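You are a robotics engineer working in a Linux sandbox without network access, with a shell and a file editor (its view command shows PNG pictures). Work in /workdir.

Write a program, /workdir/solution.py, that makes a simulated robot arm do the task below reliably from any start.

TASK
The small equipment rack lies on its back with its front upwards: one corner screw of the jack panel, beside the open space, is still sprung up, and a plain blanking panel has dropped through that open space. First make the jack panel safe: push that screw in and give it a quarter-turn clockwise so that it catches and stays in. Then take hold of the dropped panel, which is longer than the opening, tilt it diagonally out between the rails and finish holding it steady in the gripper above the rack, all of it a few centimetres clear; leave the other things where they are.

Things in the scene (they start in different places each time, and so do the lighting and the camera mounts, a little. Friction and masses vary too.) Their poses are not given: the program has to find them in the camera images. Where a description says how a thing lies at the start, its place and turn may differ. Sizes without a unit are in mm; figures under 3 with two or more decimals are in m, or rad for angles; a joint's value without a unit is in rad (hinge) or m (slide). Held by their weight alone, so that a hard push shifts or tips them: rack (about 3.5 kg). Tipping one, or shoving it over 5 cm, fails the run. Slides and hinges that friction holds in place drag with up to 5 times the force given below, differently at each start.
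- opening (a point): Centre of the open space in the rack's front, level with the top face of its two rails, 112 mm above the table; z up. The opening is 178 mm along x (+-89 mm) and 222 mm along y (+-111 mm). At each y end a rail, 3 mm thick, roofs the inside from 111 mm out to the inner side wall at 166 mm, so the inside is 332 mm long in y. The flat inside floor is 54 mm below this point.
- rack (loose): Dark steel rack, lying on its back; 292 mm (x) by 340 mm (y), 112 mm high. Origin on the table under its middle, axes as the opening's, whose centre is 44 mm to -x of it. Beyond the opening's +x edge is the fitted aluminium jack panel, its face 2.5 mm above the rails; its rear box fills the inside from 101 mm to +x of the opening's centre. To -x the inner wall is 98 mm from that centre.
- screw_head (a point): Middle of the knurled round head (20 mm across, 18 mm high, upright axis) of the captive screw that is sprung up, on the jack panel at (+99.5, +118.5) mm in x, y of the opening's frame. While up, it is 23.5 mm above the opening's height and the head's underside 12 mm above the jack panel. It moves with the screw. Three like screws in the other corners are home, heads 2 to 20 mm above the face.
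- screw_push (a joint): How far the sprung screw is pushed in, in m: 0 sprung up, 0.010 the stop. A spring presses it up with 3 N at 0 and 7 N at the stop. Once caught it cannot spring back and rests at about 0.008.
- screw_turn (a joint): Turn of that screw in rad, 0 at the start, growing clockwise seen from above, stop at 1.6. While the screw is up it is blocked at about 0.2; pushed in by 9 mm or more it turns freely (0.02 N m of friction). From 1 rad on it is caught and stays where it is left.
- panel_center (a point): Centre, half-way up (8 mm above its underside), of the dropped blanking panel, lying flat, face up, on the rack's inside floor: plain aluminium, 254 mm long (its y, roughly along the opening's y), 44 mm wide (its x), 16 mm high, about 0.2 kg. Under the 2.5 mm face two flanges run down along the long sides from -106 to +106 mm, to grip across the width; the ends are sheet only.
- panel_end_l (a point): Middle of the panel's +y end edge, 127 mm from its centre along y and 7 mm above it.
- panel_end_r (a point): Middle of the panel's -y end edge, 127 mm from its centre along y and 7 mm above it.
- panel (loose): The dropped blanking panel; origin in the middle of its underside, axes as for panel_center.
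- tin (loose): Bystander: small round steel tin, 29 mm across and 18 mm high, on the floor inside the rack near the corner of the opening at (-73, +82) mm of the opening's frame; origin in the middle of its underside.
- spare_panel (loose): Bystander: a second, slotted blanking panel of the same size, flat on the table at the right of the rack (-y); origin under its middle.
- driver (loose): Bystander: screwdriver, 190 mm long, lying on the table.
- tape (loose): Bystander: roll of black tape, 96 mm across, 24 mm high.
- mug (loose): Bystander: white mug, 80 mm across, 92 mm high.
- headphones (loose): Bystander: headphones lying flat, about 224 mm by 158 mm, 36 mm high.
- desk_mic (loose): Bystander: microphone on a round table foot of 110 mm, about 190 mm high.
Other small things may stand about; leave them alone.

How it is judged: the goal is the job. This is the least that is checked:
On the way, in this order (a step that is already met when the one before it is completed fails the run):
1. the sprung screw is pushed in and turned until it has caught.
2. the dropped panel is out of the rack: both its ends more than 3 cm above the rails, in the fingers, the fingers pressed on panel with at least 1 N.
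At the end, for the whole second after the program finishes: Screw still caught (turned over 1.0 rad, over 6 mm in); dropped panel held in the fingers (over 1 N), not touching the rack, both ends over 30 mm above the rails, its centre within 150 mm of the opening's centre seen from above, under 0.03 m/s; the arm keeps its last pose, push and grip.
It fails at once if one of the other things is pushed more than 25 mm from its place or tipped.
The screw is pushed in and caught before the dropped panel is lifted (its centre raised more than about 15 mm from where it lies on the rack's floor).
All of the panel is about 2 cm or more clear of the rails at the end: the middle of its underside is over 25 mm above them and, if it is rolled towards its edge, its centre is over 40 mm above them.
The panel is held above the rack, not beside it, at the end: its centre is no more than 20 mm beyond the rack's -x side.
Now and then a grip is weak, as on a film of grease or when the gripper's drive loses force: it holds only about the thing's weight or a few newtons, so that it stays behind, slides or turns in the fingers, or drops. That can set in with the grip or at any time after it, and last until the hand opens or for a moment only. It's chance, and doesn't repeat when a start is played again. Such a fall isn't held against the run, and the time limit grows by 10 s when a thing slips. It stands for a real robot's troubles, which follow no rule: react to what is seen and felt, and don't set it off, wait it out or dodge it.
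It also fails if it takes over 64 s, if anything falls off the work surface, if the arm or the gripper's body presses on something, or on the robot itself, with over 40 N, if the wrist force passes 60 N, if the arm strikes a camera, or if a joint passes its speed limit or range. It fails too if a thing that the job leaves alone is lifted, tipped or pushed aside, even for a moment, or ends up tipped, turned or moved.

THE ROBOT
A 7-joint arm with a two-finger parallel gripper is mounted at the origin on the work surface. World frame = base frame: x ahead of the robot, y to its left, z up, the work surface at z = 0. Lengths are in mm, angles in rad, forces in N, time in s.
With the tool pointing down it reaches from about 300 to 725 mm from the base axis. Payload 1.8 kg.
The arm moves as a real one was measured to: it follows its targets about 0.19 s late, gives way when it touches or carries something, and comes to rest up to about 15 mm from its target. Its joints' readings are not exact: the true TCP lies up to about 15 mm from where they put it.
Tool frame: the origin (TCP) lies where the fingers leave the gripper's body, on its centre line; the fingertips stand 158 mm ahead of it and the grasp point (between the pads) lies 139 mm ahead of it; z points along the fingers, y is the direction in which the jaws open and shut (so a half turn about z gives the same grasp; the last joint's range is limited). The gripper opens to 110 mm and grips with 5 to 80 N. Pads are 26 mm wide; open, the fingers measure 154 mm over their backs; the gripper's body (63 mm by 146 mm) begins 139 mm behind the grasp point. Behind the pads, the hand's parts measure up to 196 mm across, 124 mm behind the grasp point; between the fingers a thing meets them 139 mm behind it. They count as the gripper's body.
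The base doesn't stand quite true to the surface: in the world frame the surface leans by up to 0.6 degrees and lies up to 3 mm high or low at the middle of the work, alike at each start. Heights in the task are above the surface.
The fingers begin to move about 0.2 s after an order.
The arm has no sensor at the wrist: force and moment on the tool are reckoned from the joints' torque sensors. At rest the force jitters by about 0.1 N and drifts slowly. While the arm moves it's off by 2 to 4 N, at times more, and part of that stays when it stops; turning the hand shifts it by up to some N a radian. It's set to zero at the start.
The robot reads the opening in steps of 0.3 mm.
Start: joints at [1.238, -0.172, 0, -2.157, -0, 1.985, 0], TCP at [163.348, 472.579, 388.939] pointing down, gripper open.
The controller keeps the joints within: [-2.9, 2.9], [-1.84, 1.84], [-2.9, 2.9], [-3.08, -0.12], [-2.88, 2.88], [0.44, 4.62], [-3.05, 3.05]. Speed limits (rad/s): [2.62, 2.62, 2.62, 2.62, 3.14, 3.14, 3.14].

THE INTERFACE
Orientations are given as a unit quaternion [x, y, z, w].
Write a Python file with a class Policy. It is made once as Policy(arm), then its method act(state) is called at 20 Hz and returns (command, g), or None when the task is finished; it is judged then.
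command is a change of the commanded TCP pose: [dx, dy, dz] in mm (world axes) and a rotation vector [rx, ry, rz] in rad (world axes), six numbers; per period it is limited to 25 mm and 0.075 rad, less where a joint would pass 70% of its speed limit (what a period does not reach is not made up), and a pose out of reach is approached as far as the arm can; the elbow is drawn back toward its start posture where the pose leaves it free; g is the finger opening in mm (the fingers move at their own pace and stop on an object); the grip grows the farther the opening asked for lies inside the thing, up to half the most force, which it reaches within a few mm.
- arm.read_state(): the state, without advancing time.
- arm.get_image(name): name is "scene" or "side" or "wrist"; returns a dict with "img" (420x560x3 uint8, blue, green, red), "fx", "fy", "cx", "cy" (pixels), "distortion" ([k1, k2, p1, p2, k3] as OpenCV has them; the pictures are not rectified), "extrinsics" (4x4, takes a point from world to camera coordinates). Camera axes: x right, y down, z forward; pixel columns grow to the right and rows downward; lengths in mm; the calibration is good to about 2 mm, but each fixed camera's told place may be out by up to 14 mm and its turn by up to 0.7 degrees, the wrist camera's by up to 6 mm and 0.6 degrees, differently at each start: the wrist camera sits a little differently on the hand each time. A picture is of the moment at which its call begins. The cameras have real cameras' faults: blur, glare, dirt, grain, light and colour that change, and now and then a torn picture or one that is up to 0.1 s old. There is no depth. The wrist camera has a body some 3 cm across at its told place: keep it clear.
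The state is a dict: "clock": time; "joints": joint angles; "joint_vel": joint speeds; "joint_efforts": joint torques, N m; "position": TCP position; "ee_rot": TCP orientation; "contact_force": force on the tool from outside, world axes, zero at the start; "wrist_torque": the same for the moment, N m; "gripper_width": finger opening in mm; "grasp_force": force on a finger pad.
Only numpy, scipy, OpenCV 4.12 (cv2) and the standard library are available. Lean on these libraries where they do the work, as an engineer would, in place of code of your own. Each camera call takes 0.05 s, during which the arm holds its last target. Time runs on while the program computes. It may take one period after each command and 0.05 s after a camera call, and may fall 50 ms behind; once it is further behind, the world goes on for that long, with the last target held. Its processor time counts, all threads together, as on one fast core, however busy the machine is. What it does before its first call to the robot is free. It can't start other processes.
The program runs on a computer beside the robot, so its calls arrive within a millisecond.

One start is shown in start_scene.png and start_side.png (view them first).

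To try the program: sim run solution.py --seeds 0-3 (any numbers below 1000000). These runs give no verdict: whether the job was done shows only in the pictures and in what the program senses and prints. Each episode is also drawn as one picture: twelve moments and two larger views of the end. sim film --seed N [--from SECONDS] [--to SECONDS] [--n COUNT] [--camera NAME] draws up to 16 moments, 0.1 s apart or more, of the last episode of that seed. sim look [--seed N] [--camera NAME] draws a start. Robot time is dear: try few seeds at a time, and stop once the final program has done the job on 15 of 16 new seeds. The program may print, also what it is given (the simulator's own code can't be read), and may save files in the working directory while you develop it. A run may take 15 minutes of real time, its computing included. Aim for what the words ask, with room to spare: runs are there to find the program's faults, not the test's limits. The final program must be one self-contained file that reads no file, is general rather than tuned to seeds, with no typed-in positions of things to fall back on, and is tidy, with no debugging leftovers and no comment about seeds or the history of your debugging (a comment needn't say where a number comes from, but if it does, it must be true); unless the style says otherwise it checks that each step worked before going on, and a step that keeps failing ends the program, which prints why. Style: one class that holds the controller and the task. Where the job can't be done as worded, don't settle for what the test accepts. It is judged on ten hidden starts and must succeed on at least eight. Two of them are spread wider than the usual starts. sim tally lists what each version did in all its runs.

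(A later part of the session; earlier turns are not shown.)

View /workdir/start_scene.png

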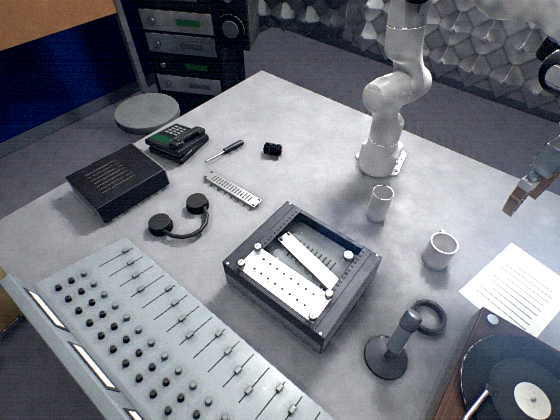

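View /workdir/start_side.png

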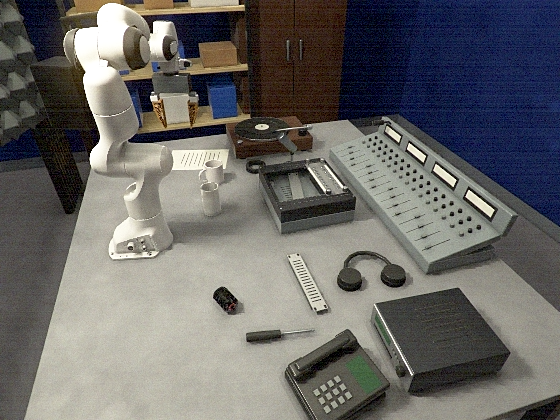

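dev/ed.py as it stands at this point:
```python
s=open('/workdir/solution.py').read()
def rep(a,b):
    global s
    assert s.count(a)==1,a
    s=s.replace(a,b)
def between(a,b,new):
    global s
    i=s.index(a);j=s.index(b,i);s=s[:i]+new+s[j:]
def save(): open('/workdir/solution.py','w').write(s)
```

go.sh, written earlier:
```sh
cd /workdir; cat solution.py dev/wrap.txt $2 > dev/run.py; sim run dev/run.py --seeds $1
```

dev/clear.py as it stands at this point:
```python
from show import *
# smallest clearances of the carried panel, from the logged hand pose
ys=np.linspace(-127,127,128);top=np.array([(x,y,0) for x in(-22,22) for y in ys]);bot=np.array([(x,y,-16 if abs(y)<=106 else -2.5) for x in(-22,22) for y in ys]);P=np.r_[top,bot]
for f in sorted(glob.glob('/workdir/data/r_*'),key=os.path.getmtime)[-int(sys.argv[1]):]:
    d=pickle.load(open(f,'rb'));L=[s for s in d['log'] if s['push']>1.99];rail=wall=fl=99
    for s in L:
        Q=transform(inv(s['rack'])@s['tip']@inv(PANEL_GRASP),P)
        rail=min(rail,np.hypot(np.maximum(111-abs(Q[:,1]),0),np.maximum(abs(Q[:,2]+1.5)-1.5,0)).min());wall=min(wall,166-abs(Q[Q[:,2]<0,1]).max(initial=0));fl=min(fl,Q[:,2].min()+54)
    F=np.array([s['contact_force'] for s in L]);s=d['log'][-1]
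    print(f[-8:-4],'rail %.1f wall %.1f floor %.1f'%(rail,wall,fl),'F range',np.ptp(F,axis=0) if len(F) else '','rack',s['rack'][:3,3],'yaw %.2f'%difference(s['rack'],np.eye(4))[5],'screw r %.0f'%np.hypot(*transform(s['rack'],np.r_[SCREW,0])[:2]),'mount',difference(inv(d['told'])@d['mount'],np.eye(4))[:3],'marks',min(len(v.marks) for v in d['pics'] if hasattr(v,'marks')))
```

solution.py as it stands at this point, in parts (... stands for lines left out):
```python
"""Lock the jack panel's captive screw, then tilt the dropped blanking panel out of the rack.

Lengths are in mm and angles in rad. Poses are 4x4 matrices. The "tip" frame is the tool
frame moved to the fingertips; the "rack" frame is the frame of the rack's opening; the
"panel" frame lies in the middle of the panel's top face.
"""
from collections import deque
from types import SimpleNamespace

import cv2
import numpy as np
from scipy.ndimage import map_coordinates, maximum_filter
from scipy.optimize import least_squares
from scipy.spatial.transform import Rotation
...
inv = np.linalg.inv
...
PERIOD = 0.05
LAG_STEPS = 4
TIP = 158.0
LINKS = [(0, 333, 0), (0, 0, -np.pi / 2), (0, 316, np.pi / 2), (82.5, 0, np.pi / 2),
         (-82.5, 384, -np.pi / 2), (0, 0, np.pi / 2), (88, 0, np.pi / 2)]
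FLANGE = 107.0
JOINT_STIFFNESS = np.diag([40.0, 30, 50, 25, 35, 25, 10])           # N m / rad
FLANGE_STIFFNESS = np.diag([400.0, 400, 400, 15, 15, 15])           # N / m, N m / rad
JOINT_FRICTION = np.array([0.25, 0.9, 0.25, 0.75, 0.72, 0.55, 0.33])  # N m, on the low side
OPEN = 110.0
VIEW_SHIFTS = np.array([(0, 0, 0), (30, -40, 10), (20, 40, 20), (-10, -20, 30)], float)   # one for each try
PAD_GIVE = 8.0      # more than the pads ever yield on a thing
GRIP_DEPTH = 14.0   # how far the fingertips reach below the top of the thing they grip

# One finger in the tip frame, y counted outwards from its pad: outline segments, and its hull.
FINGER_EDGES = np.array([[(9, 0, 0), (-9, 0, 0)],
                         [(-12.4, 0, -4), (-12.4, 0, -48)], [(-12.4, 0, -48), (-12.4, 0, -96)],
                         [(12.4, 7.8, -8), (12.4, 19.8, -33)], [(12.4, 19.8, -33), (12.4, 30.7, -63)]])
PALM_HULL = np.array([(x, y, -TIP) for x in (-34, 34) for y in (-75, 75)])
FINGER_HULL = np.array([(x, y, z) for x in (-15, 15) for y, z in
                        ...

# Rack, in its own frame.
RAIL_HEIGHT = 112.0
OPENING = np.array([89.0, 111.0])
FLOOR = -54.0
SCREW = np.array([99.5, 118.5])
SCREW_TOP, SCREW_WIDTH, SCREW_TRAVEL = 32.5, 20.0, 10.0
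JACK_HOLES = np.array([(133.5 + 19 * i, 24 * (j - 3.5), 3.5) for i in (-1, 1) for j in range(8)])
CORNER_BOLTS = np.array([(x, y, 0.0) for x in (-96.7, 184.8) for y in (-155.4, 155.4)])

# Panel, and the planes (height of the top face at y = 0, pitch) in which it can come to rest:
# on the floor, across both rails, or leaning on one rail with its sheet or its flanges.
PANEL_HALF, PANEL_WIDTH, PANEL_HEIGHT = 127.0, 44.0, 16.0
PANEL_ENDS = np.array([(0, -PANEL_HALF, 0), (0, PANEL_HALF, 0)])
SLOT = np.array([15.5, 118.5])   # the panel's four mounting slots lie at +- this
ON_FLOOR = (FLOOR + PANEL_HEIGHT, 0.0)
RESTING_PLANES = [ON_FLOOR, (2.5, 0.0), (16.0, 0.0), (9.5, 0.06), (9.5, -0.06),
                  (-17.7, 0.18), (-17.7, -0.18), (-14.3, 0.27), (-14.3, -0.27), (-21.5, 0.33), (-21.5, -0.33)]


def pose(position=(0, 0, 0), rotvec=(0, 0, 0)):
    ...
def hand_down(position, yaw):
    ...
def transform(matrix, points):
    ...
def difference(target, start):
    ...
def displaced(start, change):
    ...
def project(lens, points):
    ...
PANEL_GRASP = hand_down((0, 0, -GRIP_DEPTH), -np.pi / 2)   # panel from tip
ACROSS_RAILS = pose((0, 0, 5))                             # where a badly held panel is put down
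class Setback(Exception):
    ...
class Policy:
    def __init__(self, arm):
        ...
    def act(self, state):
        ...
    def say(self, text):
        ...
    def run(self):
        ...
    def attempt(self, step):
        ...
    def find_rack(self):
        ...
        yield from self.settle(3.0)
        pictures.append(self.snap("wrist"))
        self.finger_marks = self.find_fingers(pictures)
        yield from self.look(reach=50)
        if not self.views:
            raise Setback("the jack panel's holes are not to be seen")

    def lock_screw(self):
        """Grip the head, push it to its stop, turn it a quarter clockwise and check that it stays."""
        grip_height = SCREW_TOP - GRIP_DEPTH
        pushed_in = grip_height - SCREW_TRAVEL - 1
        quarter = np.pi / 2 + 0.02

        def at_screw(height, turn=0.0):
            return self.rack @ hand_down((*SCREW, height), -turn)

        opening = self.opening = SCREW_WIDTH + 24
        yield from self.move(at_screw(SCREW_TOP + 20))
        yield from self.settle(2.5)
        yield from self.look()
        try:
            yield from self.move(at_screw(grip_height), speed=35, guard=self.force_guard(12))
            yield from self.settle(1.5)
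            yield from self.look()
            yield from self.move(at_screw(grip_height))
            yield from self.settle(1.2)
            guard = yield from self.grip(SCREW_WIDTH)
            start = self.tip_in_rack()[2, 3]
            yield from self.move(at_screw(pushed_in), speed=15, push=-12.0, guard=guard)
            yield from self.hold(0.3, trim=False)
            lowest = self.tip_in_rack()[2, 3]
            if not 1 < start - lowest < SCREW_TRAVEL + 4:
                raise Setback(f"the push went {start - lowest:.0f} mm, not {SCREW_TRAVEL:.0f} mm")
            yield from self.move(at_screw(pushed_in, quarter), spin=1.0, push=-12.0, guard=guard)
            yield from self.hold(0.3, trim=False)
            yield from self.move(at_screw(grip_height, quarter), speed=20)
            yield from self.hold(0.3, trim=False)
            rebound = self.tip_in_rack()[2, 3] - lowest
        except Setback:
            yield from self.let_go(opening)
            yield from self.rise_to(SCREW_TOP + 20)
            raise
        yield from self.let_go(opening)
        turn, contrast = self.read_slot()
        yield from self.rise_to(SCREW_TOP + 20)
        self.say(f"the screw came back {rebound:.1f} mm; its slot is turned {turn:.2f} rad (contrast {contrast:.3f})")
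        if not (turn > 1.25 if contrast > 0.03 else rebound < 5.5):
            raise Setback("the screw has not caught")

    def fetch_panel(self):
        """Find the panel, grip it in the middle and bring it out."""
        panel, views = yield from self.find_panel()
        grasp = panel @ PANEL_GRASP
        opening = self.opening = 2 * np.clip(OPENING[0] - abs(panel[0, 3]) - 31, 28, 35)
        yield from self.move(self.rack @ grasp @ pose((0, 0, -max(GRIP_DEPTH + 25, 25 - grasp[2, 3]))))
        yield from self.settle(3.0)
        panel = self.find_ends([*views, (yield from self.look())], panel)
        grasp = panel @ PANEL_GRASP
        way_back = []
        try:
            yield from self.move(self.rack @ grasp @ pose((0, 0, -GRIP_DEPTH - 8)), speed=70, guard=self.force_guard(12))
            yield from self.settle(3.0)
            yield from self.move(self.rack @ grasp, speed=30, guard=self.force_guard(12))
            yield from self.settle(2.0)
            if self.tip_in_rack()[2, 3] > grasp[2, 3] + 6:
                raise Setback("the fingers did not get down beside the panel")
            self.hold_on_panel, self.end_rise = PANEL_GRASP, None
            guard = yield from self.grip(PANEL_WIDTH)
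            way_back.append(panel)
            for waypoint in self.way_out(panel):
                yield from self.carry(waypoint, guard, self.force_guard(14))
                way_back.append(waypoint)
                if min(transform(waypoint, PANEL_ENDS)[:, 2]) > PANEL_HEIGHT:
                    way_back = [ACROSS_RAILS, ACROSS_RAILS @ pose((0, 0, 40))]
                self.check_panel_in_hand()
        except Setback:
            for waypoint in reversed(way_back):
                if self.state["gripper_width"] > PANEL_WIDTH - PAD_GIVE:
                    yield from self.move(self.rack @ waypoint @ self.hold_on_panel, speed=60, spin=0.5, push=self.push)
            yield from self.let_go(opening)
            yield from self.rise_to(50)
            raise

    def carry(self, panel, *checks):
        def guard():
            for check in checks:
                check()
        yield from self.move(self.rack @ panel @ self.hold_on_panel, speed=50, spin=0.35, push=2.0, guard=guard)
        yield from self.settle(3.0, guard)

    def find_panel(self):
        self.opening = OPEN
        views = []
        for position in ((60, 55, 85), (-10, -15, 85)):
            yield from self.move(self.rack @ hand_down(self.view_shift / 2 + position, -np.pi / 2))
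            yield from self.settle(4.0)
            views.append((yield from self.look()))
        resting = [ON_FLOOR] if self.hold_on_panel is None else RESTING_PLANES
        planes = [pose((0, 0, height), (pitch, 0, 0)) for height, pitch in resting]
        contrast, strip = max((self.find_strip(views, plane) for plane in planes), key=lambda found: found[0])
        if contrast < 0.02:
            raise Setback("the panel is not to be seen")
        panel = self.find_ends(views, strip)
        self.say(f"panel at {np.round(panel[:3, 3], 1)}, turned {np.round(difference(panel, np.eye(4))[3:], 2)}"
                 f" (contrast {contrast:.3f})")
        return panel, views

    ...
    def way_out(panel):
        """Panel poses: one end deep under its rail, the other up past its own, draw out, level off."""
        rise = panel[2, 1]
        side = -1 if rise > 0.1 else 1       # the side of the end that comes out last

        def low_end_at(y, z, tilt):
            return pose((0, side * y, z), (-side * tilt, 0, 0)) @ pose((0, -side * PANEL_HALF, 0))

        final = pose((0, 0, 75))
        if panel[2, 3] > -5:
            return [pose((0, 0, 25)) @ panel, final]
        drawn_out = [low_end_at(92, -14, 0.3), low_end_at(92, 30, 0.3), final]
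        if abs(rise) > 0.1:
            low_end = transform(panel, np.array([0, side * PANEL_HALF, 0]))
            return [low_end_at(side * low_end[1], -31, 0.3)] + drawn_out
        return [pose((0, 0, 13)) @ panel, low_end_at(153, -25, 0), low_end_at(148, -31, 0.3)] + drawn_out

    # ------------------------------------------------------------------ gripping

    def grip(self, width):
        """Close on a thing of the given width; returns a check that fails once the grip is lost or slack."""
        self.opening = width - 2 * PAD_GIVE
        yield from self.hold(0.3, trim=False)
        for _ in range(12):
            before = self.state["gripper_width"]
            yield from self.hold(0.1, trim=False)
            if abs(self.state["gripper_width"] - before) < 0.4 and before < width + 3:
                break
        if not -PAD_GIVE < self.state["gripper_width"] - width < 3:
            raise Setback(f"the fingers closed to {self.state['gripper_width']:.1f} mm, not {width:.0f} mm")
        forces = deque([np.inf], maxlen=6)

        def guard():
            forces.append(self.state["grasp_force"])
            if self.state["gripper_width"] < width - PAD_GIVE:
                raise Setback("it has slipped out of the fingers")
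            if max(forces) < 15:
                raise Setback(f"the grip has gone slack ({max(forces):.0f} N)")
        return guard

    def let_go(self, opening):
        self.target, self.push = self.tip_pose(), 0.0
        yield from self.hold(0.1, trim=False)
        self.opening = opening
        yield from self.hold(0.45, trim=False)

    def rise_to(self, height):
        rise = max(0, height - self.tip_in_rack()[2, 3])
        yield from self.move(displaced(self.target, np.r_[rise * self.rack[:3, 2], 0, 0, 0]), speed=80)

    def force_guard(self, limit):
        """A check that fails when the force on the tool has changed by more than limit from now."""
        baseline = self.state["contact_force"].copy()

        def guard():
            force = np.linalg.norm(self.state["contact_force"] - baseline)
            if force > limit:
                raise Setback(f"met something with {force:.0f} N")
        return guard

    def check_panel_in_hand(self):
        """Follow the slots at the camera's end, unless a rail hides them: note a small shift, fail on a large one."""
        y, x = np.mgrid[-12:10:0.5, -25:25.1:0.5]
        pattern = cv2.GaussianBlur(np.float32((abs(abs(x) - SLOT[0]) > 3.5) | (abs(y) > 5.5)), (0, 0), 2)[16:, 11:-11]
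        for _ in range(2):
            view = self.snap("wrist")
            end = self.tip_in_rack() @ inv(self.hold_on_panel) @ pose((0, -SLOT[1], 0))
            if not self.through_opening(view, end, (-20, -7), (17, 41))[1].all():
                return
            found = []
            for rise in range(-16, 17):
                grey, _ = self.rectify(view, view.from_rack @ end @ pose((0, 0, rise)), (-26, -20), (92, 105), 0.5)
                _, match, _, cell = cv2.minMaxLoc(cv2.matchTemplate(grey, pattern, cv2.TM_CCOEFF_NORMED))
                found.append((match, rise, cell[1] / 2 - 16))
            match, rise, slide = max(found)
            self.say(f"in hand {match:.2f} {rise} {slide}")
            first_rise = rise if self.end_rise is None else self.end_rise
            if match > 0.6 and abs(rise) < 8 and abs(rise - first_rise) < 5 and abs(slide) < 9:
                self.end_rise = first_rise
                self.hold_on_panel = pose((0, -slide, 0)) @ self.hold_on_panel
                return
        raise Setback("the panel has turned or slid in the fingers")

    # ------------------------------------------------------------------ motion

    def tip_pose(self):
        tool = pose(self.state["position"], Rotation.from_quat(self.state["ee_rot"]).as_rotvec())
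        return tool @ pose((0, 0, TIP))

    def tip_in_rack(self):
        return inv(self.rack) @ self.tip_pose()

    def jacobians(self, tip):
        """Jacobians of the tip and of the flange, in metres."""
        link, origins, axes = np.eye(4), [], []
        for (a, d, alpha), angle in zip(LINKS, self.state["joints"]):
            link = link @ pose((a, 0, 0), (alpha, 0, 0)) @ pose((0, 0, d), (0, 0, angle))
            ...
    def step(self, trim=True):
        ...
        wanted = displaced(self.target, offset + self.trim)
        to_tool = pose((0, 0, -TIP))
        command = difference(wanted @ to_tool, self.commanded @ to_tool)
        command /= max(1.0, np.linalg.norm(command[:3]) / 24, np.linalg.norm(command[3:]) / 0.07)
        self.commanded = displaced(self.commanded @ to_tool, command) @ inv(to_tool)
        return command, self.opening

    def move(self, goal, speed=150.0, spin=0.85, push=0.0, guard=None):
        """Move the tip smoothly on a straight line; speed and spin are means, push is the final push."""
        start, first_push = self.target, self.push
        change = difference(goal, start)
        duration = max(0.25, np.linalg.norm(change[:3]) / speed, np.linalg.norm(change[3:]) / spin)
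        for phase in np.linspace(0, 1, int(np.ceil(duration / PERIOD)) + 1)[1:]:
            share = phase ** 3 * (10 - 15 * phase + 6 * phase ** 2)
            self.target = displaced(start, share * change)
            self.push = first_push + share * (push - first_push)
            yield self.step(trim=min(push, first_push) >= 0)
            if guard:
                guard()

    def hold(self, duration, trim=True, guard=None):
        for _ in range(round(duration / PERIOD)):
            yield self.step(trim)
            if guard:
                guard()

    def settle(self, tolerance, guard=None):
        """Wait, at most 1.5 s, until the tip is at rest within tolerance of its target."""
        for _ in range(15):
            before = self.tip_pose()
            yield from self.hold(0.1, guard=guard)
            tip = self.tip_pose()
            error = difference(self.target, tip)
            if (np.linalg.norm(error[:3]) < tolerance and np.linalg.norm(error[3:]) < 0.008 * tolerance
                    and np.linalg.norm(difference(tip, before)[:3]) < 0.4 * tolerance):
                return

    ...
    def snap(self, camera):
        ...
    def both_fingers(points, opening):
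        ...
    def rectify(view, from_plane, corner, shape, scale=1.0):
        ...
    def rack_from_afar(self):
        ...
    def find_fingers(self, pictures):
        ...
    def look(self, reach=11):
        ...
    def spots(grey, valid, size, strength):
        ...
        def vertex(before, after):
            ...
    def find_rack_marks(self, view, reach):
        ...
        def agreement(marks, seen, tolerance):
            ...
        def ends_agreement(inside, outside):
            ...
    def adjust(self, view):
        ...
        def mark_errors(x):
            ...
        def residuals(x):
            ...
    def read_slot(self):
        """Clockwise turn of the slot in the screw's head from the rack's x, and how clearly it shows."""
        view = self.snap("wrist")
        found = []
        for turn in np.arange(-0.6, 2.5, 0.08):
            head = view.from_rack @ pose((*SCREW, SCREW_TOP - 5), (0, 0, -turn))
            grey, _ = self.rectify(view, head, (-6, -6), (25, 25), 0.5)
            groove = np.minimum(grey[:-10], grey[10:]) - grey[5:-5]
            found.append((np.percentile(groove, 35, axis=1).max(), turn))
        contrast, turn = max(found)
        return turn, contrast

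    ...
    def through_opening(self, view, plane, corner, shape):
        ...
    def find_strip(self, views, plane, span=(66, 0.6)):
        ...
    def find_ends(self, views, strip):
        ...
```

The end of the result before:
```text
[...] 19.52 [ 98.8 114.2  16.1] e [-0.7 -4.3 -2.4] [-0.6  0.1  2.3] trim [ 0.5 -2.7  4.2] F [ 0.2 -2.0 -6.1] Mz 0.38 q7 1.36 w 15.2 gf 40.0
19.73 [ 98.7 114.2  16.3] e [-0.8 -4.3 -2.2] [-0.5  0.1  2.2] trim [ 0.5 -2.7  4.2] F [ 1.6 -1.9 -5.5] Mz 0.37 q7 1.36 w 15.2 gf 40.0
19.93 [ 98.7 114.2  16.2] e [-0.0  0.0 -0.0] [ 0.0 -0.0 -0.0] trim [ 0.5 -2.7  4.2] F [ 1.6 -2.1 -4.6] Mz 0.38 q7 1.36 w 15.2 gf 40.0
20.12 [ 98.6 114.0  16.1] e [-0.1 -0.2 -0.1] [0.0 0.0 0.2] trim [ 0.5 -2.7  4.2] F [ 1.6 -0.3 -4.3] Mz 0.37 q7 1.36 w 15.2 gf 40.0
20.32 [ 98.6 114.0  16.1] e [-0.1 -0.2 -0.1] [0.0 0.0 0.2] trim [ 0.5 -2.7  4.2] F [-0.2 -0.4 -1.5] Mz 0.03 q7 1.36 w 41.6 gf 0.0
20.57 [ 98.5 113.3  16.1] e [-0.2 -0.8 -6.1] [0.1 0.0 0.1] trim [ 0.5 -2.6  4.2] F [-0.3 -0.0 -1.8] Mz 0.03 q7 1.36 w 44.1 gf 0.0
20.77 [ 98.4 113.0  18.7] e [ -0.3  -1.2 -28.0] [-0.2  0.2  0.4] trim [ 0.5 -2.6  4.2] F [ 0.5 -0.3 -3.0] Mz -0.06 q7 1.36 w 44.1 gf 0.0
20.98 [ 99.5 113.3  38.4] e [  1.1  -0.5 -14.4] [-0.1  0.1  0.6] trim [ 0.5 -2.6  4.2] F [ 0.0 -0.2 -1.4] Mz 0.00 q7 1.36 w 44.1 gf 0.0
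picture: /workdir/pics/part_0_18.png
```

```bash
cd /workdir/dev; python3 - <<'E'
from ed import *
between("    def lock_screw","    def find_panel",'''    def lock_screw(self):
        """Grip the head, push it to its stop, turn it a quarter clockwise and check that it stays."""
        grip_height = SCREW_TOP - GRIP_DEPTH
        pushed_in = grip_height - SCREW_TRAVEL - 1
        opening = self.opening = SCREW_WIDTH + 24

        def at_screw(height, turn=0.0):
            return self.rack @ hand_down((*SCREW, height), -turn)

        yield from self.move(at_screw(SCREW_TOP + 20))
        yield from self.settle(2.5)
        yield from self.look()
        try:
            yield from self.move(at_screw(grip_height), speed=35, guards=[self.force_guard(12)])
            yield from self.settle(1.5)
            yield from self.look()
            already = self.read_slot() or 0.0
            to_go = np.pi / 2 + 0.02 if already < 0.6 else max(0.0, np.pi / 2 + 0.1 - already)
            yield from self.move(at_screw(grip_height))
            yield from self.settle(1.2)
            guards = yield from self.grip(SCREW_WIDTH)
            highest = self.tip_height()
            yield from self.move(at_screw(pushed_in), speed=15, push=-SCREW_PUSH, guards=guards)
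            yield from self.hold(0.3, trim=False)
            lowest = self.tip_height()
            if not 1 < highest - lowest < SCREW_TRAVEL + 4:
                raise Setback(f"the push went {highest - lowest:.0f} mm, not {SCREW_TRAVEL:.0f} mm")
            yield from self.move(at_screw(pushed_in, to_go), spin=1.0, push=-SCREW_PUSH, guards=guards)
            yield from self.hold(0.3, trim=False)
            # A caught screw holds the hand down when it tries to rise.
            yield from self.move(at_screw(grip_height, to_go), speed=20)
            yield from self.hold(0.3, trim=False)
            rebound = self.tip_height() - lowest
        except Setback:
            yield from self.let_go(opening)
            yield from self.rise_to(SCREW_TOP + 20)
            raise
        yield from self.let_go(opening)
        turn = self.read_slot()
        yield from self.rise_to(SCREW_TOP + 20)
        slot = "is lost in glare" if turn is None else f"is turned {turn:.2f} rad"
        self.say(f"the hand came back {rebound:.1f} mm with the screw; its slot {slot}")
        if not (rebound < 5.5 if turn is None else turn > 1.3):
            raise Setback("the screw has not made its quarter-turn")

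    def fetch_panel(self):
        """Find the panel, grip it in the middle and bring it out."""
        panel, views = yield from self.find_panel()
        opening = self.opening = 2 * np.clip(OPENING[0] - abs(panel[0, 3]) - 31, 28, 35)

        def over_panel(height):
            return self.rack @ panel @ pose((0, 0, height)) @ PANEL_GRASP

        yield from self.move(over_panel(GRIP_DEPTH + 25 - min(panel[2, 3], 0)))
        yield from self.settle(3.0)
        panel = self.find_ends([*views, (yield from self.look())], panel)
        way_back = []
        try:
            yield from self.move(over_panel(GRIP_DEPTH + 8), speed=70, guards=[self.force_guard(12)])
            yield from self.settle(3.0)
            yield from self.move(over_panel(0), speed=30, guards=[self.force_guard(12)])
            yield from self.settle(2.0)
            if self.tip_height() > panel[2, 3] - GRIP_DEPTH + 6:
                raise Setback("the fingers did not get down beside the panel")
            self.hold_on_panel, self.end_rise = PANEL_GRASP, None
            grip_guards = yield from self.grip(PANEL_WIDTH)
            way_back.append(panel)
            for waypoint in self.way_out(panel):
                yield from self.carry(waypoint, grip_guards)
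                way_back.append(waypoint)
                if min(transform(waypoint, PANEL_ENDS)[:, 2]) > PANEL_HEIGHT:
                    way_back = [ACROSS_RAILS, pose((0, 0, 35)) @ ACROSS_RAILS]
                self.check_panel_in_hand()
        except Setback:
            with suppress(Setback):     # put it down for as long as it stays in the fingers
                for waypoint in reversed(way_back):
                    yield from self.carry(waypoint, [self.width_guard(PANEL_WIDTH)])
            yield from self.let_go(opening)
            yield from self.rise_to(50)
            raise

    def carry(self, panel, grip_guards):
        guards = [*grip_guards, self.force_guard(14)]
        yield from self.move(self.rack @ panel @ self.hold_on_panel, speed=50, spin=0.35, push=PANEL_WEIGHT, guards=guards)
        yield from self.settle(3.0, guards)

''')
between("    def grip(self","    def let_go",'''    def grip(self, width):
        """Close firmly on a thing of the given width; returns the guards that watch over this grip."""
        for _ in range(3):
            self.opening = width - 2 * PAD_GIVE
            yield from self.hold(0.3, trim=False)
            for _ in range(12):
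                before = self.state["gripper_width"]
                yield from self.hold(0.1, trim=False)
                if abs(self.state["gripper_width"] - before) < 0.4 and before < width + 3:
                    break
            if not -PAD_GIVE < self.state["gripper_width"] - width < 3:
                raise Setback(f"the fingers closed to {self.state['gripper_width']:.1f} mm, not {width:.0f} mm")
            if self.state["grasp_force"] > FIRM_GRIP:
                return [self.width_guard(width), self.firmness_guard()]
            self.say(f"the grip is slack ({self.state['grasp_force']:.0f} N): gripping again")
            self.opening = width + 12
            yield from self.hold(0.5, trim=False)
        raise Setback("the grip stays slack")

''')
between("    def force_guard","    def check_panel_in_hand",'''    def force_guard(self, limit):
        """A check that fails when the force on the tool has changed by more than limit from now."""
        baseline = self.state["contact_force"].copy()

        def guard():
            force = np.linalg.norm(self.state["contact_force"] - baseline)
            if force > limit:
                raise Setback(f"met something with {force:.0f} N")
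        return guard

    def width_guard(self, width):
        def guard():
            if self.state["gripper_width"] < width - PAD_GIVE:
                raise Setback("it has slipped out of the fingers")
        return guard

    def firmness_guard(self):
        forces = deque([np.inf], maxlen=5)

        def guard():
            forces.append(self.state["grasp_force"])
            if max(forces) < FIRM_GRIP:
                raise Setback(f"the grip has gone slack ({forces[-1]:.0f} N)")
        return guard

''')
rep("from types import","from contextlib import suppress\nfrom types import")
rep("OPEN = 110.0\n","OPEN = 110.0\nFIRM_GRIP = 25.0    # N on a pad; a sound grip has 40\n")
rep("JACK_HOLES = ","SCREW_PUSH = 12.0   # N\nJACK_HOLES = ")
rep("PANEL_ENDS = ","PANEL_WEIGHT = 2.0  # N\nPANEL_ENDS = ")
rep("rise = max(0, height - self.tip_in_rack()[2, 3])","rise = max(0, height - self.tip_height())")
rep('''    def tip_in_rack(self):
        return inv(self.rack) @ self.tip_pose()
''','''    def tip_height(self):
        return (inv(self.rack) @ self.tip_pose())[2, 3]
''')
rep("end = self.tip_in_rack() @","end = inv(self.rack) @ view.tip @")
rep('''            self.say(f"in hand {match:.2f} {rise} {slide}")\n''','')
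rep("push=0.0, guard=None):","push=0.0, guards=()):")
rep('''            self.target = displaced(start, share * change)
''','''            for guard in guards:
                guard()
            self.target = displaced(start, share * change)
''')
rep('''>= 0)
            if guard:
                guard()
''','''>= 0)
''')
rep('''trim=True, guard=None):
        for _ in range(round(duration / PERIOD)):
            yield self.step(trim)
            if guard:
                guard()
''','''trim=True, guards=()):
        for _ in range(round(duration / PERIOD)):
            yield self.step(trim)
            for guard in guards:
                guard()
''')
rep("def settle(self, tolerance, guard=None)","def settle(self, tolerance, guards=())")
rep("self.hold(0.1, guard=guard)","self.hold(0.1, guards=guards)")
rep("from the rack's x, and how clearly it shows.","from the rack's x, or None if it doesn't show.")
rep("        return turn, contrast\n","        return turn if contrast > 0.03 else None\n")
rep("low_end_at(153, -25, 0), low_end_at(148, -31, 0.3)","low_end_at(154, -25, 0), low_end_at(150, -31, 0.3)")
rep("final = pose((0, 0, 75))","final = pose((0, 0, 70))")
between('        self.say(f"panel at',"        return panel, views",'''        self.say(f"the panel lies at {np.round(panel[:3, 3])} mm from the opening's centre")
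''')
save()
E
sed -i "s/g=s.opening))/g=s.opening,hold=s.hold_on_panel))/" wrap.txt; sed -i "s/inv(PANEL_GRASP),P)/inv(s.get('hold',PANEL_GRASP)),P)/" clear.py; cat ../solution.py; sh go.sh 100-107; python3 clear.py 8
```

```text
"""Lock the jack panel's captive screw, then tilt the dropped blanking panel out of the rack.

Lengths are in mm and angles in rad. Poses are 4x4 matrices. The "tip" frame is the tool
frame moved to the fingertips; the "rack" frame is the frame of the rack's opening; the
"panel" frame lies in the middle of the panel's top face.
"""
from collections import deque
from contextlib import suppress
from types import SimpleNamespace

import cv2
import numpy as np
from scipy.ndimage import map_coordinates, maximum_filter
from scipy.optimize import least_squares
from scipy.spatial.transform import Rotation

cv2.setNumThreads(1)
inv = np.linalg.inv

# Arm: modified Denavit-Hartenberg rows (a, d, alpha) and a model of its give and friction.
PERIOD = 0.05
LAG_STEPS = 4
TIP = 158.0
LINKS = [(0, 333, 0), (0, 0, -np.pi / 2), (0, 316, np.pi / 2), (82.5, 0, np.pi / 2),
         (-82.5, 384, -np.pi / 2), (0, 0, np.pi / 2), (88, 0, np.pi / 2)]
FLANGE = 107.0
JOINT_STIFFNESS = np.diag([40.0, 30, 50, 25, 35, 25, 10])           # N m / rad
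FLANGE_STIFFNESS = np.diag([400.0, 400, 400, 15, 15, 15])           # N / m, N m / rad
JOINT_FRICTION = np.array([0.25, 0.9, 0.25, 0.75, 0.72, 0.55, 0.33])  # N m, on the low side
OPEN = 110.0
FIRM_GRIP = 25.0    # N on a pad; a sound grip has 40
VIEW_SHIFTS = np.array([(0, 0, 0), (30, -40, 10), (20, 40, 20), (-10, -20, 30)], float)   # one for each try
PAD_GIVE = 8.0      # more than the pads ever yield on a thing
GRIP_DEPTH = 14.0   # how far the fingertips reach below the top of the thing they grip

# One finger in the tip frame, y counted outwards from its pad: outline segments, and its hull.
FINGER_EDGES = np.array([[(9, 0, 0), (-9, 0, 0)],
                         [(-12.4, 0, -4), (-12.4, 0, -48)], [(-12.4, 0, -48), (-12.4, 0, -96)],
                         [(12.4, 7.8, -8), (12.4, 19.8, -33)], [(12.4, 19.8, -33), (12.4, 30.7, -63)]])
PALM_HULL = np.array([(x, y, -TIP) for x in (-34, 34) for y in (-75, 75)])
FINGER_HULL = np.array([(x, y, z) for x in (-15, 15) for y, z in
                        [(-2, 3), (7, 3), (23, -33), (40, -80), (55, -158), (-2, -158)]], float)

# Rack, in its own frame.
RAIL_HEIGHT = 112.0
OPENING = np.array([89.0, 111.0])
FLOOR = -54.0
SCREW = np.array([99.5, 118.5])
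SCREW_TOP, SCREW_WIDTH, SCREW_TRAVEL = 32.5, 20.0, 10.0
SCREW_PUSH = 12.0   # N
JACK_HOLES = np.array([(133.5 + 19 * i, 24 * (j - 3.5), 3.5) for i in (-1, 1) for j in range(8)])
CORNER_BOLTS = np.array([(x, y, 0.0) for x in (-96.7, 184.8) for y in (-155.4, 155.4)])

# Panel, and the planes (height of the top face at y = 0, pitch) in which it can come to rest:
# on the floor, across both rails, or leaning on one rail with its sheet or its flanges.
PANEL_HALF, PANEL_WIDTH, PANEL_HEIGHT = 127.0, 44.0, 16.0
PANEL_WEIGHT = 2.0  # N
PANEL_ENDS = np.array([(0, -PANEL_HALF, 0), (0, PANEL_HALF, 0)])
SLOT = np.array([15.5, 118.5])   # the panel's four mounting slots lie at +- this
ON_FLOOR = (FLOOR + PANEL_HEIGHT, 0.0)
RESTING_PLANES = [ON_FLOOR, (2.5, 0.0), (16.0, 0.0), (9.5, 0.06), (9.5, -0.06),
                  (-17.7, 0.18), (-17.7, -0.18), (-14.3, 0.27), (-14.3, -0.27), (-21.5, 0.33), (-21.5, -0.33)]


def pose(position=(0, 0, 0), rotvec=(0, 0, 0)):
    matrix = np.eye(4)
    matrix[:3, :3] = cv2.Rodrigues(np.array(rotvec, float))[0]
    matrix[:3, 3] = position
    return matrix


def hand_down(position, yaw):
    """Tip pose with the fingers pointing along -z and the camera on the side given by yaw."""
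    return pose(position, (0, 0, yaw)) @ pose(rotvec=(np.pi, 0, 0))


def transform(matrix, points):
    return points @ matrix[:3, :3].T + matrix[:3, 3]


def difference(target, start):
    """Shift and rotation vector, in world axes, that take start to target."""
    turn = Rotation.from_matrix(target[:3, :3] @ start[:3, :3].T).as_rotvec()
    return np.r_[target[:3, 3] - start[:3, 3], turn]


def displaced(start, change):
    moved = pose(start[:3, 3] + change[:3], change[3:])
    moved[:3, :3] = moved[:3, :3] @ start[:3, :3]
    return moved


def project(lens, points):
    pixels = points @ lens.T
    return pixels[..., :2] / pixels[..., 2:]


PANEL_GRASP = hand_down((0, 0, -GRIP_DEPTH), -np.pi / 2)   # panel from tip
ACROSS_RAILS = pose((0, 0, 5))                             # where a badly held panel is put down


class Setback(Exception):
    """A step did not work; the message says how."""


class Policy:
    def __init__(self, arm):
        self.arm = arm
        self.state = arm.read_state()
        self.opening = OPEN
        self.target = self.tip_pose()        # where the tip is meant to be
        self.commanded = self.target         # what the arm has been told, corrections included
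        self.past_targets = deque([self.target], maxlen=LAG_STEPS + 1)
        self.trim = np.zeros(6)              # integral correction
        self.push = 0.0                      # N that the tip exerts upwards
        self.lens = None                     # wrist camera matrix
        self.told_mount = self.mount = None  # camera from tip, as told and as calibrated
        self.finger_marks = None
        self.rack = None                     # world from rack, as of the latest view
        self.views = deque(maxlen=6)
        self.hold_on_panel = None            # panel from tip, once the panel has been gripped
        self.end_rise = None                 # height at which the held panel's end was first seen
        self.view_shift = VIEW_SHIFTS[0]
        self.script = self.run()

    def act(self, state):
        self.state = state
        try:
            return next(self.script, None)
        except Setback as reason:
            self.say(f"giving up: {reason}")
            return None

    def say(self, text):
        print(f"[{self.state['clock']:5.1f} s] {text}")

    # ------------------------------------------------------------------ the task

    def run(self):
        for step in (self.find_rack, self.lock_screw, self.fetch_panel):
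            yield from self.attempt(step)
        self.say("done: the screw is caught and the panel is held above the rack")

    def attempt(self, step):
        """Run a step until it works, each time from a slightly different viewpoint."""
        for self.view_shift in VIEW_SHIFTS:
            try:
                return (yield from step())
            except Setback as reason:
                self.say(f"{step.__name__}: {reason}")
        raise Setback(f"{step.__name__} failed {len(VIEW_SHIFTS)} times")

    def find_rack(self):
        """Find the rack roughly from afar, then closely, calibrating the wrist camera on the way."""
        self.rack = self.rack_from_afar()
        self.views.clear()
        pictures = [self.snap("wrist")]
        overview = self.rack @ hand_down(self.view_shift + (35, 0, 150), 0)
        yield from self.move(displaced(overview, np.r_[0, 0, 10, 0, 0, 0]), speed=300)
        pictures.append(self.snap("wrist"))
        yield from self.move(overview)
        yield from self.settle(3.0)
        pictures.append(self.snap("wrist"))
        self.finger_marks = self.find_fingers(pictures)
        yield from self.look(reach=50)
        if not self.views:
            raise Setback("the jack panel's holes are not to be seen")

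    def lock_screw(self):
        """Grip the head, push it to its stop, turn it a quarter clockwise and check that it stays."""
        grip_height = SCREW_TOP - GRIP_DEPTH
        pushed_in = grip_height - SCREW_TRAVEL - 1
        opening = self.opening = SCREW_WIDTH + 24

        def at_screw(height, turn=0.0):
            return self.rack @ hand_down((*SCREW, height), -turn)

        yield from self.move(at_screw(SCREW_TOP + 20))
        yield from self.settle(2.5)
        yield from self.look()
        try:
            yield from self.move(at_screw(grip_height), speed=35, guards=[self.force_guard(12)])
            yield from self.settle(1.5)
            yield from self.look()
            already = self.read_slot() or 0.0
            to_go = np.pi / 2 + 0.02 if already < 0.6 else max(0.0, np.pi / 2 + 0.1 - already)
            yield from self.move(at_screw(grip_height))
            yield from self.settle(1.2)
            guards = yield from self.grip(SCREW_WIDTH)
            highest = self.tip_height()
            yield from self.move(at_screw(pushed_in), speed=15, push=-SCREW_PUSH, guards=guards)
            yield from self.hold(0.3, trim=False)
            lowest = self.tip_height()
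            if not 1 < highest - lowest < SCREW_TRAVEL + 4:
                raise Setback(f"the push went {highest - lowest:.0f} mm, not {SCREW_TRAVEL:.0f} mm")
            yield from self.move(at_screw(pushed_in, to_go), spin=1.0, push=-SCREW_PUSH, guards=guards)
            yield from self.hold(0.3, trim=False)
            # A caught screw holds the hand down when it tries to rise.
            yield from self.move(at_screw(grip_height, to_go), speed=20)
            yield from self.hold(0.3, trim=False)
            rebound = self.tip_height() - lowest
        except Setback:
            yield from self.let_go(opening)
            yield from self.rise_to(SCREW_TOP + 20)
            raise
        yield from self.let_go(opening)
        turn = self.read_slot()
        yield from self.rise_to(SCREW_TOP + 20)
        slot = "is lost in glare" if turn is None else f"is turned {turn:.2f} rad"
        self.say(f"the hand came back {rebound:.1f} mm with the screw; its slot {slot}")
        if not (rebound < 5.5 if turn is None else turn > 1.3):
            raise Setback("the screw has not made its quarter-turn")

    def fetch_panel(self):
        """Find the panel, grip it in the middle and bring it out."""
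        panel, views = yield from self.find_panel()
        opening = self.opening = 2 * np.clip(OPENING[0] - abs(panel[0, 3]) - 31, 28, 35)

        def over_panel(height):
            return self.rack @ panel @ pose((0, 0, height)) @ PANEL_GRASP

        yield from self.move(over_panel(GRIP_DEPTH + 25 - min(panel[2, 3], 0)))
        yield from self.settle(3.0)
        panel = self.find_ends([*views, (yield from self.look())], panel)
        way_back = []
        try:
            yield from self.move(over_panel(GRIP_DEPTH + 8), speed=70, guards=[self.force_guard(12)])
            yield from self.settle(3.0)
            yield from self.move(over_panel(0), speed=30, guards=[self.force_guard(12)])
            yield from self.settle(2.0)
            if self.tip_height() > panel[2, 3] - GRIP_DEPTH + 6:
                raise Setback("the fingers did not get down beside the panel")
            self.hold_on_panel, self.end_rise = PANEL_GRASP, None
            grip_guards = yield from self.grip(PANEL_WIDTH)
            way_back.append(panel)
            for waypoint in self.way_out(panel):
                yield from self.carry(waypoint, grip_guards)
                way_back.append(waypoint)
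                if min(transform(waypoint, PANEL_ENDS)[:, 2]) > PANEL_HEIGHT:
                    way_back = [ACROSS_RAILS, pose((0, 0, 35)) @ ACROSS_RAILS]
                self.check_panel_in_hand()
        except Setback:
            with suppress(Setback):     # put it down for as long as it stays in the fingers
                for waypoint in reversed(way_back):
                    yield from self.carry(waypoint, [self.width_guard(PANEL_WIDTH)])
            yield from self.let_go(opening)
            yield from self.rise_to(50)
            raise

    def carry(self, panel, grip_guards):
        guards = [*grip_guards, self.force_guard(14)]
        yield from self.move(self.rack @ panel @ self.hold_on_panel, speed=50, spin=0.35, push=PANEL_WEIGHT, guards=guards)
        yield from self.settle(3.0, guards)

    def find_panel(self):
        self.opening = OPEN
        views = []
        for position in ((60, 55, 85), (-10, -15, 85)):
            yield from self.move(self.rack @ hand_down(self.view_shift / 2 + position, -np.pi / 2))
            yield from self.settle(4.0)
            views.append((yield from self.look()))
        resting = [ON_FLOOR] if self.hold_on_panel is None else RESTING_PLANES
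        planes = [pose((0, 0, height), (pitch, 0, 0)) for height, pitch in resting]
        contrast, strip = max((self.find_strip(views, plane) for plane in planes), key=lambda found: found[0])
        if contrast < 0.02:
            raise Setback("the panel is not to be seen")
        panel = self.find_ends(views, strip)
        self.say(f"the panel lies at {np.round(panel[:3, 3])} mm from the opening's centre")
        return panel, views

    @staticmethod
    def way_out(panel):
        """Panel poses: one end deep under its rail, the other up past its own, draw out, level off."""
        rise = panel[2, 1]
        side = -1 if rise > 0.1 else 1       # the side of the end that comes out last

        def low_end_at(y, z, tilt):
            return pose((0, side * y, z), (-side * tilt, 0, 0)) @ pose((0, -side * PANEL_HALF, 0))

        final = pose((0, 0, 70))
        if panel[2, 3] > -5:
            return [pose((0, 0, 25)) @ panel, final]
        drawn_out = [low_end_at(92, -14, 0.3), low_end_at(92, 30, 0.3), final]
        if abs(rise) > 0.1:
            low_end = transform(panel, np.array([0, side * PANEL_HALF, 0]))
            return [low_end_at(side * low_end[1], -31, 0.3)] + drawn_out
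        return [pose((0, 0, 13)) @ panel, low_end_at(154, -25, 0), low_end_at(150, -31, 0.3)] + drawn_out

    # ------------------------------------------------------------------ gripping

    def grip(self, width):
        """Close firmly on a thing of the given width; returns the guards that watch over this grip."""
        for _ in range(3):
            self.opening = width - 2 * PAD_GIVE
            yield from self.hold(0.3, trim=False)
            for _ in range(12):
                before = self.state["gripper_width"]
                yield from self.hold(0.1, trim=False)
                if abs(self.state["gripper_width"] - before) < 0.4 and before < width + 3:
                    break
            if not -PAD_GIVE < self.state["gripper_width"] - width < 3:
                raise Setback(f"the fingers closed to {self.state['gripper_width']:.1f} mm, not {width:.0f} mm")
            if self.state["grasp_force"] > FIRM_GRIP:
                return [self.width_guard(width), self.firmness_guard()]
            self.say(f"the grip is slack ({self.state['grasp_force']:.0f} N): gripping again")
            self.opening = width + 12
            yield from self.hold(0.5, trim=False)
        raise Setback("the grip stays slack")

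    def let_go(self, opening):
        self.target, self.push = self.tip_pose(), 0.0
        yield from self.hold(0.1, trim=False)
        self.opening = opening
        yield from self.hold(0.45, trim=False)

    def rise_to(self, height):
        rise = max(0, height - self.tip_height())
        yield from self.move(displaced(self.target, np.r_[rise * self.rack[:3, 2], 0, 0, 0]), speed=80)

    def force_guard(self, limit):
        """A check that fails when the force on the tool has changed by more than limit from now."""
< truncated lines 322-522 >
..."""Take a wrist picture and, if it shows enough of the jack panel, update the rack's pose and the mount."""
        for _ in range(2):
            view = self.snap("wrist")
            if self.find_rack_marks(view, reach) and self.adjust(view):
                break
            yield from self.hold(0.1)
        return view

    @staticmethod
    def spots(grey, valid, size, strength):
        """Centres, as x + iy, of round dark spots."""
        smooth = cv2.GaussianBlur(grey, (0, 0), size)
        xx, yy, xy = (cv2.Sobel(smooth, cv2.CV_32F, i, j, scale=0.25) for i, j in ((2, 0), (0, 2), (1, 1)))
        response = (xx + yy) / 2 - np.hypot((xx - yy) / 2, xy)
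        valid = cv2.erode(valid.astype(np.uint8), np.ones((7, 7)), borderValue=0) > 0
        y, x = np.nonzero((response == cv2.dilate(response, np.ones((9, 9)))) & (response > strength) & valid)

        def vertex(before, after):
            return (after - before) / (4 * response[y, x] - 2 * before - 2 * after + 1e-9)
        return x + vertex(response[y, x - 1], response[y, x + 1]) + 1j * (y + vertex(response[y - 1, x], response[y + 1, x]))

    def find_rack_marks(self, view, reach):
        """Pair the jack holes and corner bolts with spots within reach of where they are expected."""
        from_face = view.from_rack @ pose((0, 0, JACK_HOLES[0, 2]))
        grey, valid = self.rectify(view, from_face, (-160, -220), (440, 400))
        dark = self.spots(grey, valid, 1.5, 0.008) - (160 + 220j)
        bright = np.append(self.spots(-grey, valid, 2.2, 0.008) - (160 + 220j), 1e4)
        holes, bolts = JACK_HOLES[:, :2] @ (1, 1j), CORNER_BOLTS[:, :2] @ (1, 1j)
        middle, ends = holes.mean(), np.array([-1j, 1j])
        dark = dark[(abs((dark - middle).real) < 25 + reach) & (abs((dark - middle).imag) < 95 + reach)]
        if len(dark) < 6:
            return False

        def agreement(marks, seen, tolerance):
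            return np.maximum(0, 1 - (abs(marks[..., None] - seen).min(axis=-1) / tolerance) ** 2).sum(axis=-1)

        smooth = cv2.blur(grey, (15, 9))

        def ends_agreement(inside, outside):
            """Tells the rows of holes apart: the bright jack panel must end where it should."""
            bright_side, dark_side = (map_coordinates(smooth, [z.imag + 220, z.real + 160], order=0, mode="nearest")
                                      for z in (inside, outside))
            return np.clip((bright_side - dark_side) / 0.3, -1, 1).sum(axis=-1)

        best, guess = 0, holes
        latitude = 3 if reach > 12 else 1
        for scale in 1 + 0.02 * np.arange(-latitude, latitude + 1):
            for turn in 0.02 * np.arange(-2 * latitude + 1, 2 * latitude):
                near, far, inside, outside = ((marks - middle) * scale * np.exp(1j * turn) + middle
                                              for marks in (holes, bolts, middle + ends * 117, middle + ends * 137))
                shifts = (dark[:, None] - near[[2, 4, 11, 13]]).ravel()
                shifts = np.append(shifts[abs(shifts) < reach], 0)[:, None]
                scores = (agreement(near + shifts, dark, 3) + agreement(far + shifts, bright, 10)
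                          + ends_agreement(inside + shifts, outside + shifts))
                if scores.max() > best:
                    best, guess = scores.max(), near + shifts[scores.argmax()]
        hole_spots = dark[abs(guess[:, None] - dark).argmin(axis=1)]
        hole_seen = abs(hole_spots - guess) < 2.5
        if hole_seen.sum() < 6:
            return False
        guess = np.polyval(np.polyfit(holes[hole_seen], hole_spots[hole_seen], 1), bolts)
        bolt_spots = bright[abs(guess[:, None] - bright).argmin(axis=1)]
        seen = np.r_[hole_seen, abs(bolt_spots - guess) < 6]
        spots = np.r_[hole_spots, bolt_spots][seen]
        view.marks = np.r_[JACK_HOLES, CORNER_BOLTS][seen]
        view.pixels = project(self.lens, transform(from_face, np.c_[spots.real, spots.imag, 0 * spots.real]))
        view.rack_position = self.rack[:3, 3]
        return True

    def adjust(self, view):
        """Fit the mount and the rack's turn to the recent views, and the rack's place to each of them.

        The joint readings err differently from pose to pose, so each view may place the rack a little differently.
        """
        views = [*self.views, view]
        edges = self.both_fingers(FINGER_EDGES, OPEN).reshape(-1, 2, 3)
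        edge_points, edge_normals = self.finger_marks
        owner = np.concatenate([np.full(len(each.marks), i) for i, each in enumerate(views)])
        marks, pixels = (np.concatenate([getattr(each, key) for each in views]) for key in ("marks", "pixels"))
        to_tip = np.array([inv(each.tip) for each in views])[owner]

        def mark_errors(x):
            world = transform(pose(rotvec=x[6:9]), marks) + x[9:].reshape(-1, 3)[owner]
            in_tip = np.einsum("nij,nj->ni", to_tip[:, :3, :3], world) + to_tip[:, :3, 3]
            return project(self.lens, transform(self.told_mount @ pose(x[:3], x[3:6]), in_tip)) - pixels

        def residuals(x):
            outline = project(self.lens, transform(self.told_mount @ pose(x[:3], x[3:6]), edges)).mean(axis=1)
            return np.r_[mark_errors(x).ravel() / 0.5, ((outline - edge_points) * edge_normals).sum(axis=1) / 0.6,
                         x[:3] / 5, x[3:6] / 0.005, x[6:8] / 0.02, np.diff(x[9:].reshape(-1, 3), axis=0).ravel() / 2]

        start = np.r_[difference(inv(self.told_mount) @ self.mount, np.eye(4)), difference(self.rack, np.eye(4))[3:],
                      np.ravel([each.rack_position for each in views])]
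        x = least_squares(residuals, start, loss="soft_l1", x_scale="jac", ftol=1e-3, max_nfev=20).x
        if np.median(np.linalg.norm(mark_errors(x)[owner == owner[-1]], axis=1)) > 1.2:
            return False
        self.mount, self.rack = self.told_mount @ pose(x[:3], x[3:6]), pose(x[-3:], x[6:9])
        view.rack_position, view.from_rack = x[-3:], self.mount @ inv(view.tip) @ self.rack
        self.views.append(view)
        return True

    def read_slot(self):
        """Clockwise turn of the slot in the screw's head from the rack's x, or None if it doesn't show."""
        view = self.snap("wrist")
        found = []
        for turn in np.arange(-0.6, 2.5, 0.08):
            head = view.from_rack @ pose((*SCREW, SCREW_TOP - 5), (0, 0, -turn))
            grey, _ = self.rectify(view, head, (-6, -6), (25, 25), 0.5)
            groove = np.minimum(grey[:-10], grey[10:]) - grey[5:-5]
            found.append((np.percentile(groove, 35, axis=1).max(), turn))
        contrast, turn = max(found)
        return turn if contrast > 0.03 else None

    # ------------------------------------------------------------------ seeing the panel

    def through_opening(self, view, plane, corner, shape):
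        """Like rectify for a plane given in the rack's frame, leaving out what the rack's face hides."""
        grey, valid = self.rectify(view, view.from_rack @ plane, corner, shape)
        y, x = np.indices(shape)
        points = transform(plane, np.stack([x + corner[0], y + corner[1], 0 * x], axis=-1))
        eye = inv(view.from_rack)[:3, 3]
        crossing = eye[:2] + (points[..., :2] - eye[:2]) * eye[2] / (eye[2] - points[..., 2:])
        return grey, valid & ((points[..., 2] > 0) | (abs(crossing) < OPENING - 2).all(axis=-1))

    def find_strip(self, views, plane, span=(66, 0.6)):
        """Contrast and frame of the best bright strip of the panel's width in a plane, within span (x, yaw)."""
        half = int(span[0] + 120 * span[1] + 30)
        rows = np.arange(-120, 120) + 0.0
        edges, weight = 0, 0
        for view in views:
            grey, valid = self.through_opening(view, plane, (-half, rows[0]), (len(rows), 2 * half + 1))
            valid = cv2.erode(valid.astype(np.uint8), np.ones((1, 5)))
            edges = edges + np.tanh(cv2.Sobel(grey, cv2.CV_32F, 1, 0, scale=1 / 8) / 0.12) * 0.12 * valid
            weight = weight + valid.astype(np.float32)
        columns, middles = np.arange(-half, half + 1), np.arange(-span[0], span[0], 0.25)
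        found = []
        for yaw in np.arange(-span[1], span[1], 0.008):
            shear = np.array([[1, -np.tan(yaw), -np.tan(yaw) * rows[0]], [0, 1, 0]])
            total, count = (cv2.warpAffine(image, shear, edges.shape[::-1], flags=cv2.INTER_LINEAR | cv2.WARP_INVERSE_MAP)
                            .sum(axis=0) for image in (edges, weight))
            mean = total / np.maximum(count, 80 * len(views))
            left, right = (np.maximum(0, -side * np.interp(middles + side * PANEL_WIDTH / 2 / np.cos(yaw), columns, mean))
                           for side in (-1, 1))
            score = np.sqrt(left * right)
            found.append((score.max(), middles[score.argmax()], yaw))
        contrast, x, yaw = max(found)
        return contrast, plane @ pose((x, 0, 0), (0, 0, yaw))

    def find_ends(self, views, strip):
        """Slide the strip's frame to the panel's middle, going by the two dark slots at each of its ends."""
        shifts, rows = np.arange(-70, 70, 0.5), np.arange(-210, 211)
        outward = abs(rows - shifts[:, None]) - SLOT[1]
        pattern = (abs(outward) < 5.5) / 11 - (abs(outward + 11) < 5.5) / 11
        scores = 0
        for view in views:
            grey, valid = self.through_opening(view, strip, (-20, rows[0]), (len(rows), 41))
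            slots = np.maximum(grey[:, 4:9].mean(axis=1), grey[:, 32:37].mean(axis=1))
            scores = scores + pattern @ (np.clip(grey[:, 15:26].mean(axis=1) - slots, -0.3, 0.6) * valid.all(axis=1))
        if scores.max() < 0.06:
            raise Setback("neither end of the panel is to be seen")
        return strip @ pose((0, shifts[scores.argmax()], 0))
seed 100: ran (27.98 s, 0.33 s of it while the program computed)
  peaks (forces smoothed over 0.04 s; joint_speed as a share of its limit): {'wrist_N': 16.02, 'joint_speed': 0.44}
  printed:
    [ 12.9 s] the hand came back 3.4 mm with the screw; its slot is turned 1.64 rad
    [ 15.6 s] the panel lies at [ -1.   0. -38.] mm from the opening's centre
    [ 26.6 s] done: the screw is caught and the panel is held above the rack
    tag 214507_8603
seed 101: ran (27.27 s, 0.33 s of it while the program computed)
  peaks (forces smoothed over 0.04 s; joint_speed as a share of its limit): {'wrist_N': 16.3, 'joint_speed': 0.44}
  printed:
    [ 12.2 s] the hand came back 3.4 mm with the screw; its slot is turned 1.72 rad
    [ 14.9 s] the panel lies at [ 15.  16. -38.] mm from the opening's centre
    [ 25.9 s] done: the screw is caught and the panel is held above the rack
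    tag 214507_79ac
seed 102: ran (27.92 s, 0.33 s of it while the program computed)
  peaks (forces smoothed over 0.04 s; joint_speed as a share of its limit): {'wrist_N': 16.32, 'joint_speed': 0.43}
  printed:
    [ 12.3 s] the hand came back 3.5 mm with the screw; its slot is turned 1.56 rad
    [ 14.9 s] the panel lies at [-16. -12. -38.] mm from the opening's centre
    [ 26.6 s] done: the screw is caught and the panel is held above the rack
    tag 214507_1ce9
seed 103: ran (27.72 s, 0.32 s of it while the program computed)
  peaks (forces smoothed over 0.04 s; joint_speed as a share of its limit): {'wrist_N': 16.49, 'joint_speed': 0.44}
  printed:
    [ 12.2 s] the hand came back 3.4 mm with the screw; its slot is turned 1.64 rad
    [ 14.8 s] the panel lies at [ -6. -10. -38.] mm from the opening's centre
    [ 26.4 s] done: the screw is caught and the panel is held above the rack
    tag 214507_b4c6
seed 104: ran (28.22 s, 0.32 s of it while the program computed)
  peaks (forces smoothed over 0.04 s; joint_speed as a share of its limit): {'wrist_N': 16.6, 'joint_speed': 0.44}
  printed:
    [ 12.6 s] the hand came back 3.4 mm with the screw; its slot is turned 1.56 rad
    [ 15.2 s] the panel lies at [  8.  -7. -38.] mm from the opening's centre
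    [ 26.9 s] done: the screw is caught and the panel is held above the rack
    tag 214535_a5fd
seed 105: ran (27.7 s, 0.35 s of it while the program computed)
  peaks (forces smoothed over 0.04 s; joint_speed as a share of its limit): {'wrist_N': 16.46, 'joint_speed': 0.44}
  printed:
    [ 12.5 s] the hand came back 3.4 mm with the screw; its slot is turned 1.48 rad
    [ 15.1 s] the panel lies at [ 21.  12. -38.] mm from the opening's centre
    [ 26.4 s] done: the screw is caught and the panel is held above the rack
    tag 214536_9b9c
seed 106: ran (27.72 s, 0.32 s of it while the program computed)
  peaks (forces smoothed over 0.04 s; joint_speed as a share of its limit): {'wrist_N': 16.97, 'joint_speed': 0.44}
  printed:
    [ 12.3 s] the hand came back 3.4 mm with the screw; its slot is lost in glare
    [ 14.9 s] the panel lies at [ 16.  -6. -38.] mm from the opening's centre
    [ 26.4 s] done: the screw is caught and the panel is held above the rack
    tag 214538_a7ce
seed 107: ran (29.52 s, 0.32 s of it while the program computed)
  peaks (forces smoothed over 0.04 s; joint_speed as a share of its limit): {'wrist_N': 16.58, 'joint_speed': 0.44}
  printed:
    [ 12.9 s] the hand came back 3.4 mm with the screw; its slot is turned 1.64 rad
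    [ 15.5 s] the panel lies at [ 10. -11. -38.] mm from the opening's centre
    [ 19.8 s] the grip is slack (4 N): gripping again
    [ 28.2 s] done: the screw is caught and the panel is held above the rack
    tag 214538_de7d
seed 100 drawn, picture: /workdir/pics/film_37_100.png
seed 101 drawn, picture: /workdir/pics/film_37_101.png
seed 102 drawn, picture: /workdir/pics/film_37_102.png
seed 103 drawn, picture: /workdir/pics/film_37_103.png
seed 104 drawn, picture: /workdir/pics/film_37_104.png
seed 105 drawn, picture: /workdir/pics/film_37_105.png
seed 106 drawn, picture: /workdir/pics/film_37_106.png
seed 107 drawn, picture: /workdir/pics/film_37_107.png
8 run
8603 rail 8.1 wall 7.3 floor 1.0 F range [2.3 3.9 3.7] rack [549.4 -72.7 113.5] yaw 0.15 screw r 632 mount [-3.9 -1.4 -2.4] marks 8
79ac rail 10.7 wall 9.0 floor 0.9 F range [3.4 3.8 3.7] rack [502.9  78.5 114.0] yaw 0.17 screw r 619 mount [-3.3  0.0 -3.8] marks 10
1ce9 rail 9.8 wall 9.4 floor 1.1 F range [3.7 5.6 3.5] rack [545.0 166.7 116.8] yaw 0.04 screw r 702 mount [ 2.3 -1.3  4.5] marks 8
b4c6 rail 11.6 wall 10.0 floor 0.8 F range [4.0 5.1 3.5] rack [475.6  75.7 115.2] yaw -0.03 screw r 610 mount [-3.1  1.9 -0.3] marks 10
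a5fd rail 11.5 wall 8.4 floor 1.0 F range [2.5 4.4 3.1] rack [497.3 -60.4 113.2] yaw 0.02 screw r 597 mount [-3.1 -1.7 -3.1] marks 7
9b9c rail 8.8 wall 9.2 floor 1.1 F range [3.8 7.0 3.3] rack [534.1 -90.3 113.5] yaw -0.10 screw r 646 mount [ 1.1  4.3 -2.3] marks 9
a7ce rail 12.5 wall 8.4 floor 0.8 F range [3.8 4.8 3.0] rack [479.0 -27.6 113.4] yaw 0.13 screw r 572 mount [ 0.4 -0.6 -3.8] marks 9
de7d rail 12.1 wall 8.2 floor 0.9 F range [2.9 5.7 4.6] rack [481.2 -77.8 112.9] yaw -0.15 screw r 598 mount [ 0.1  0.5 -0.1] marks 9
```

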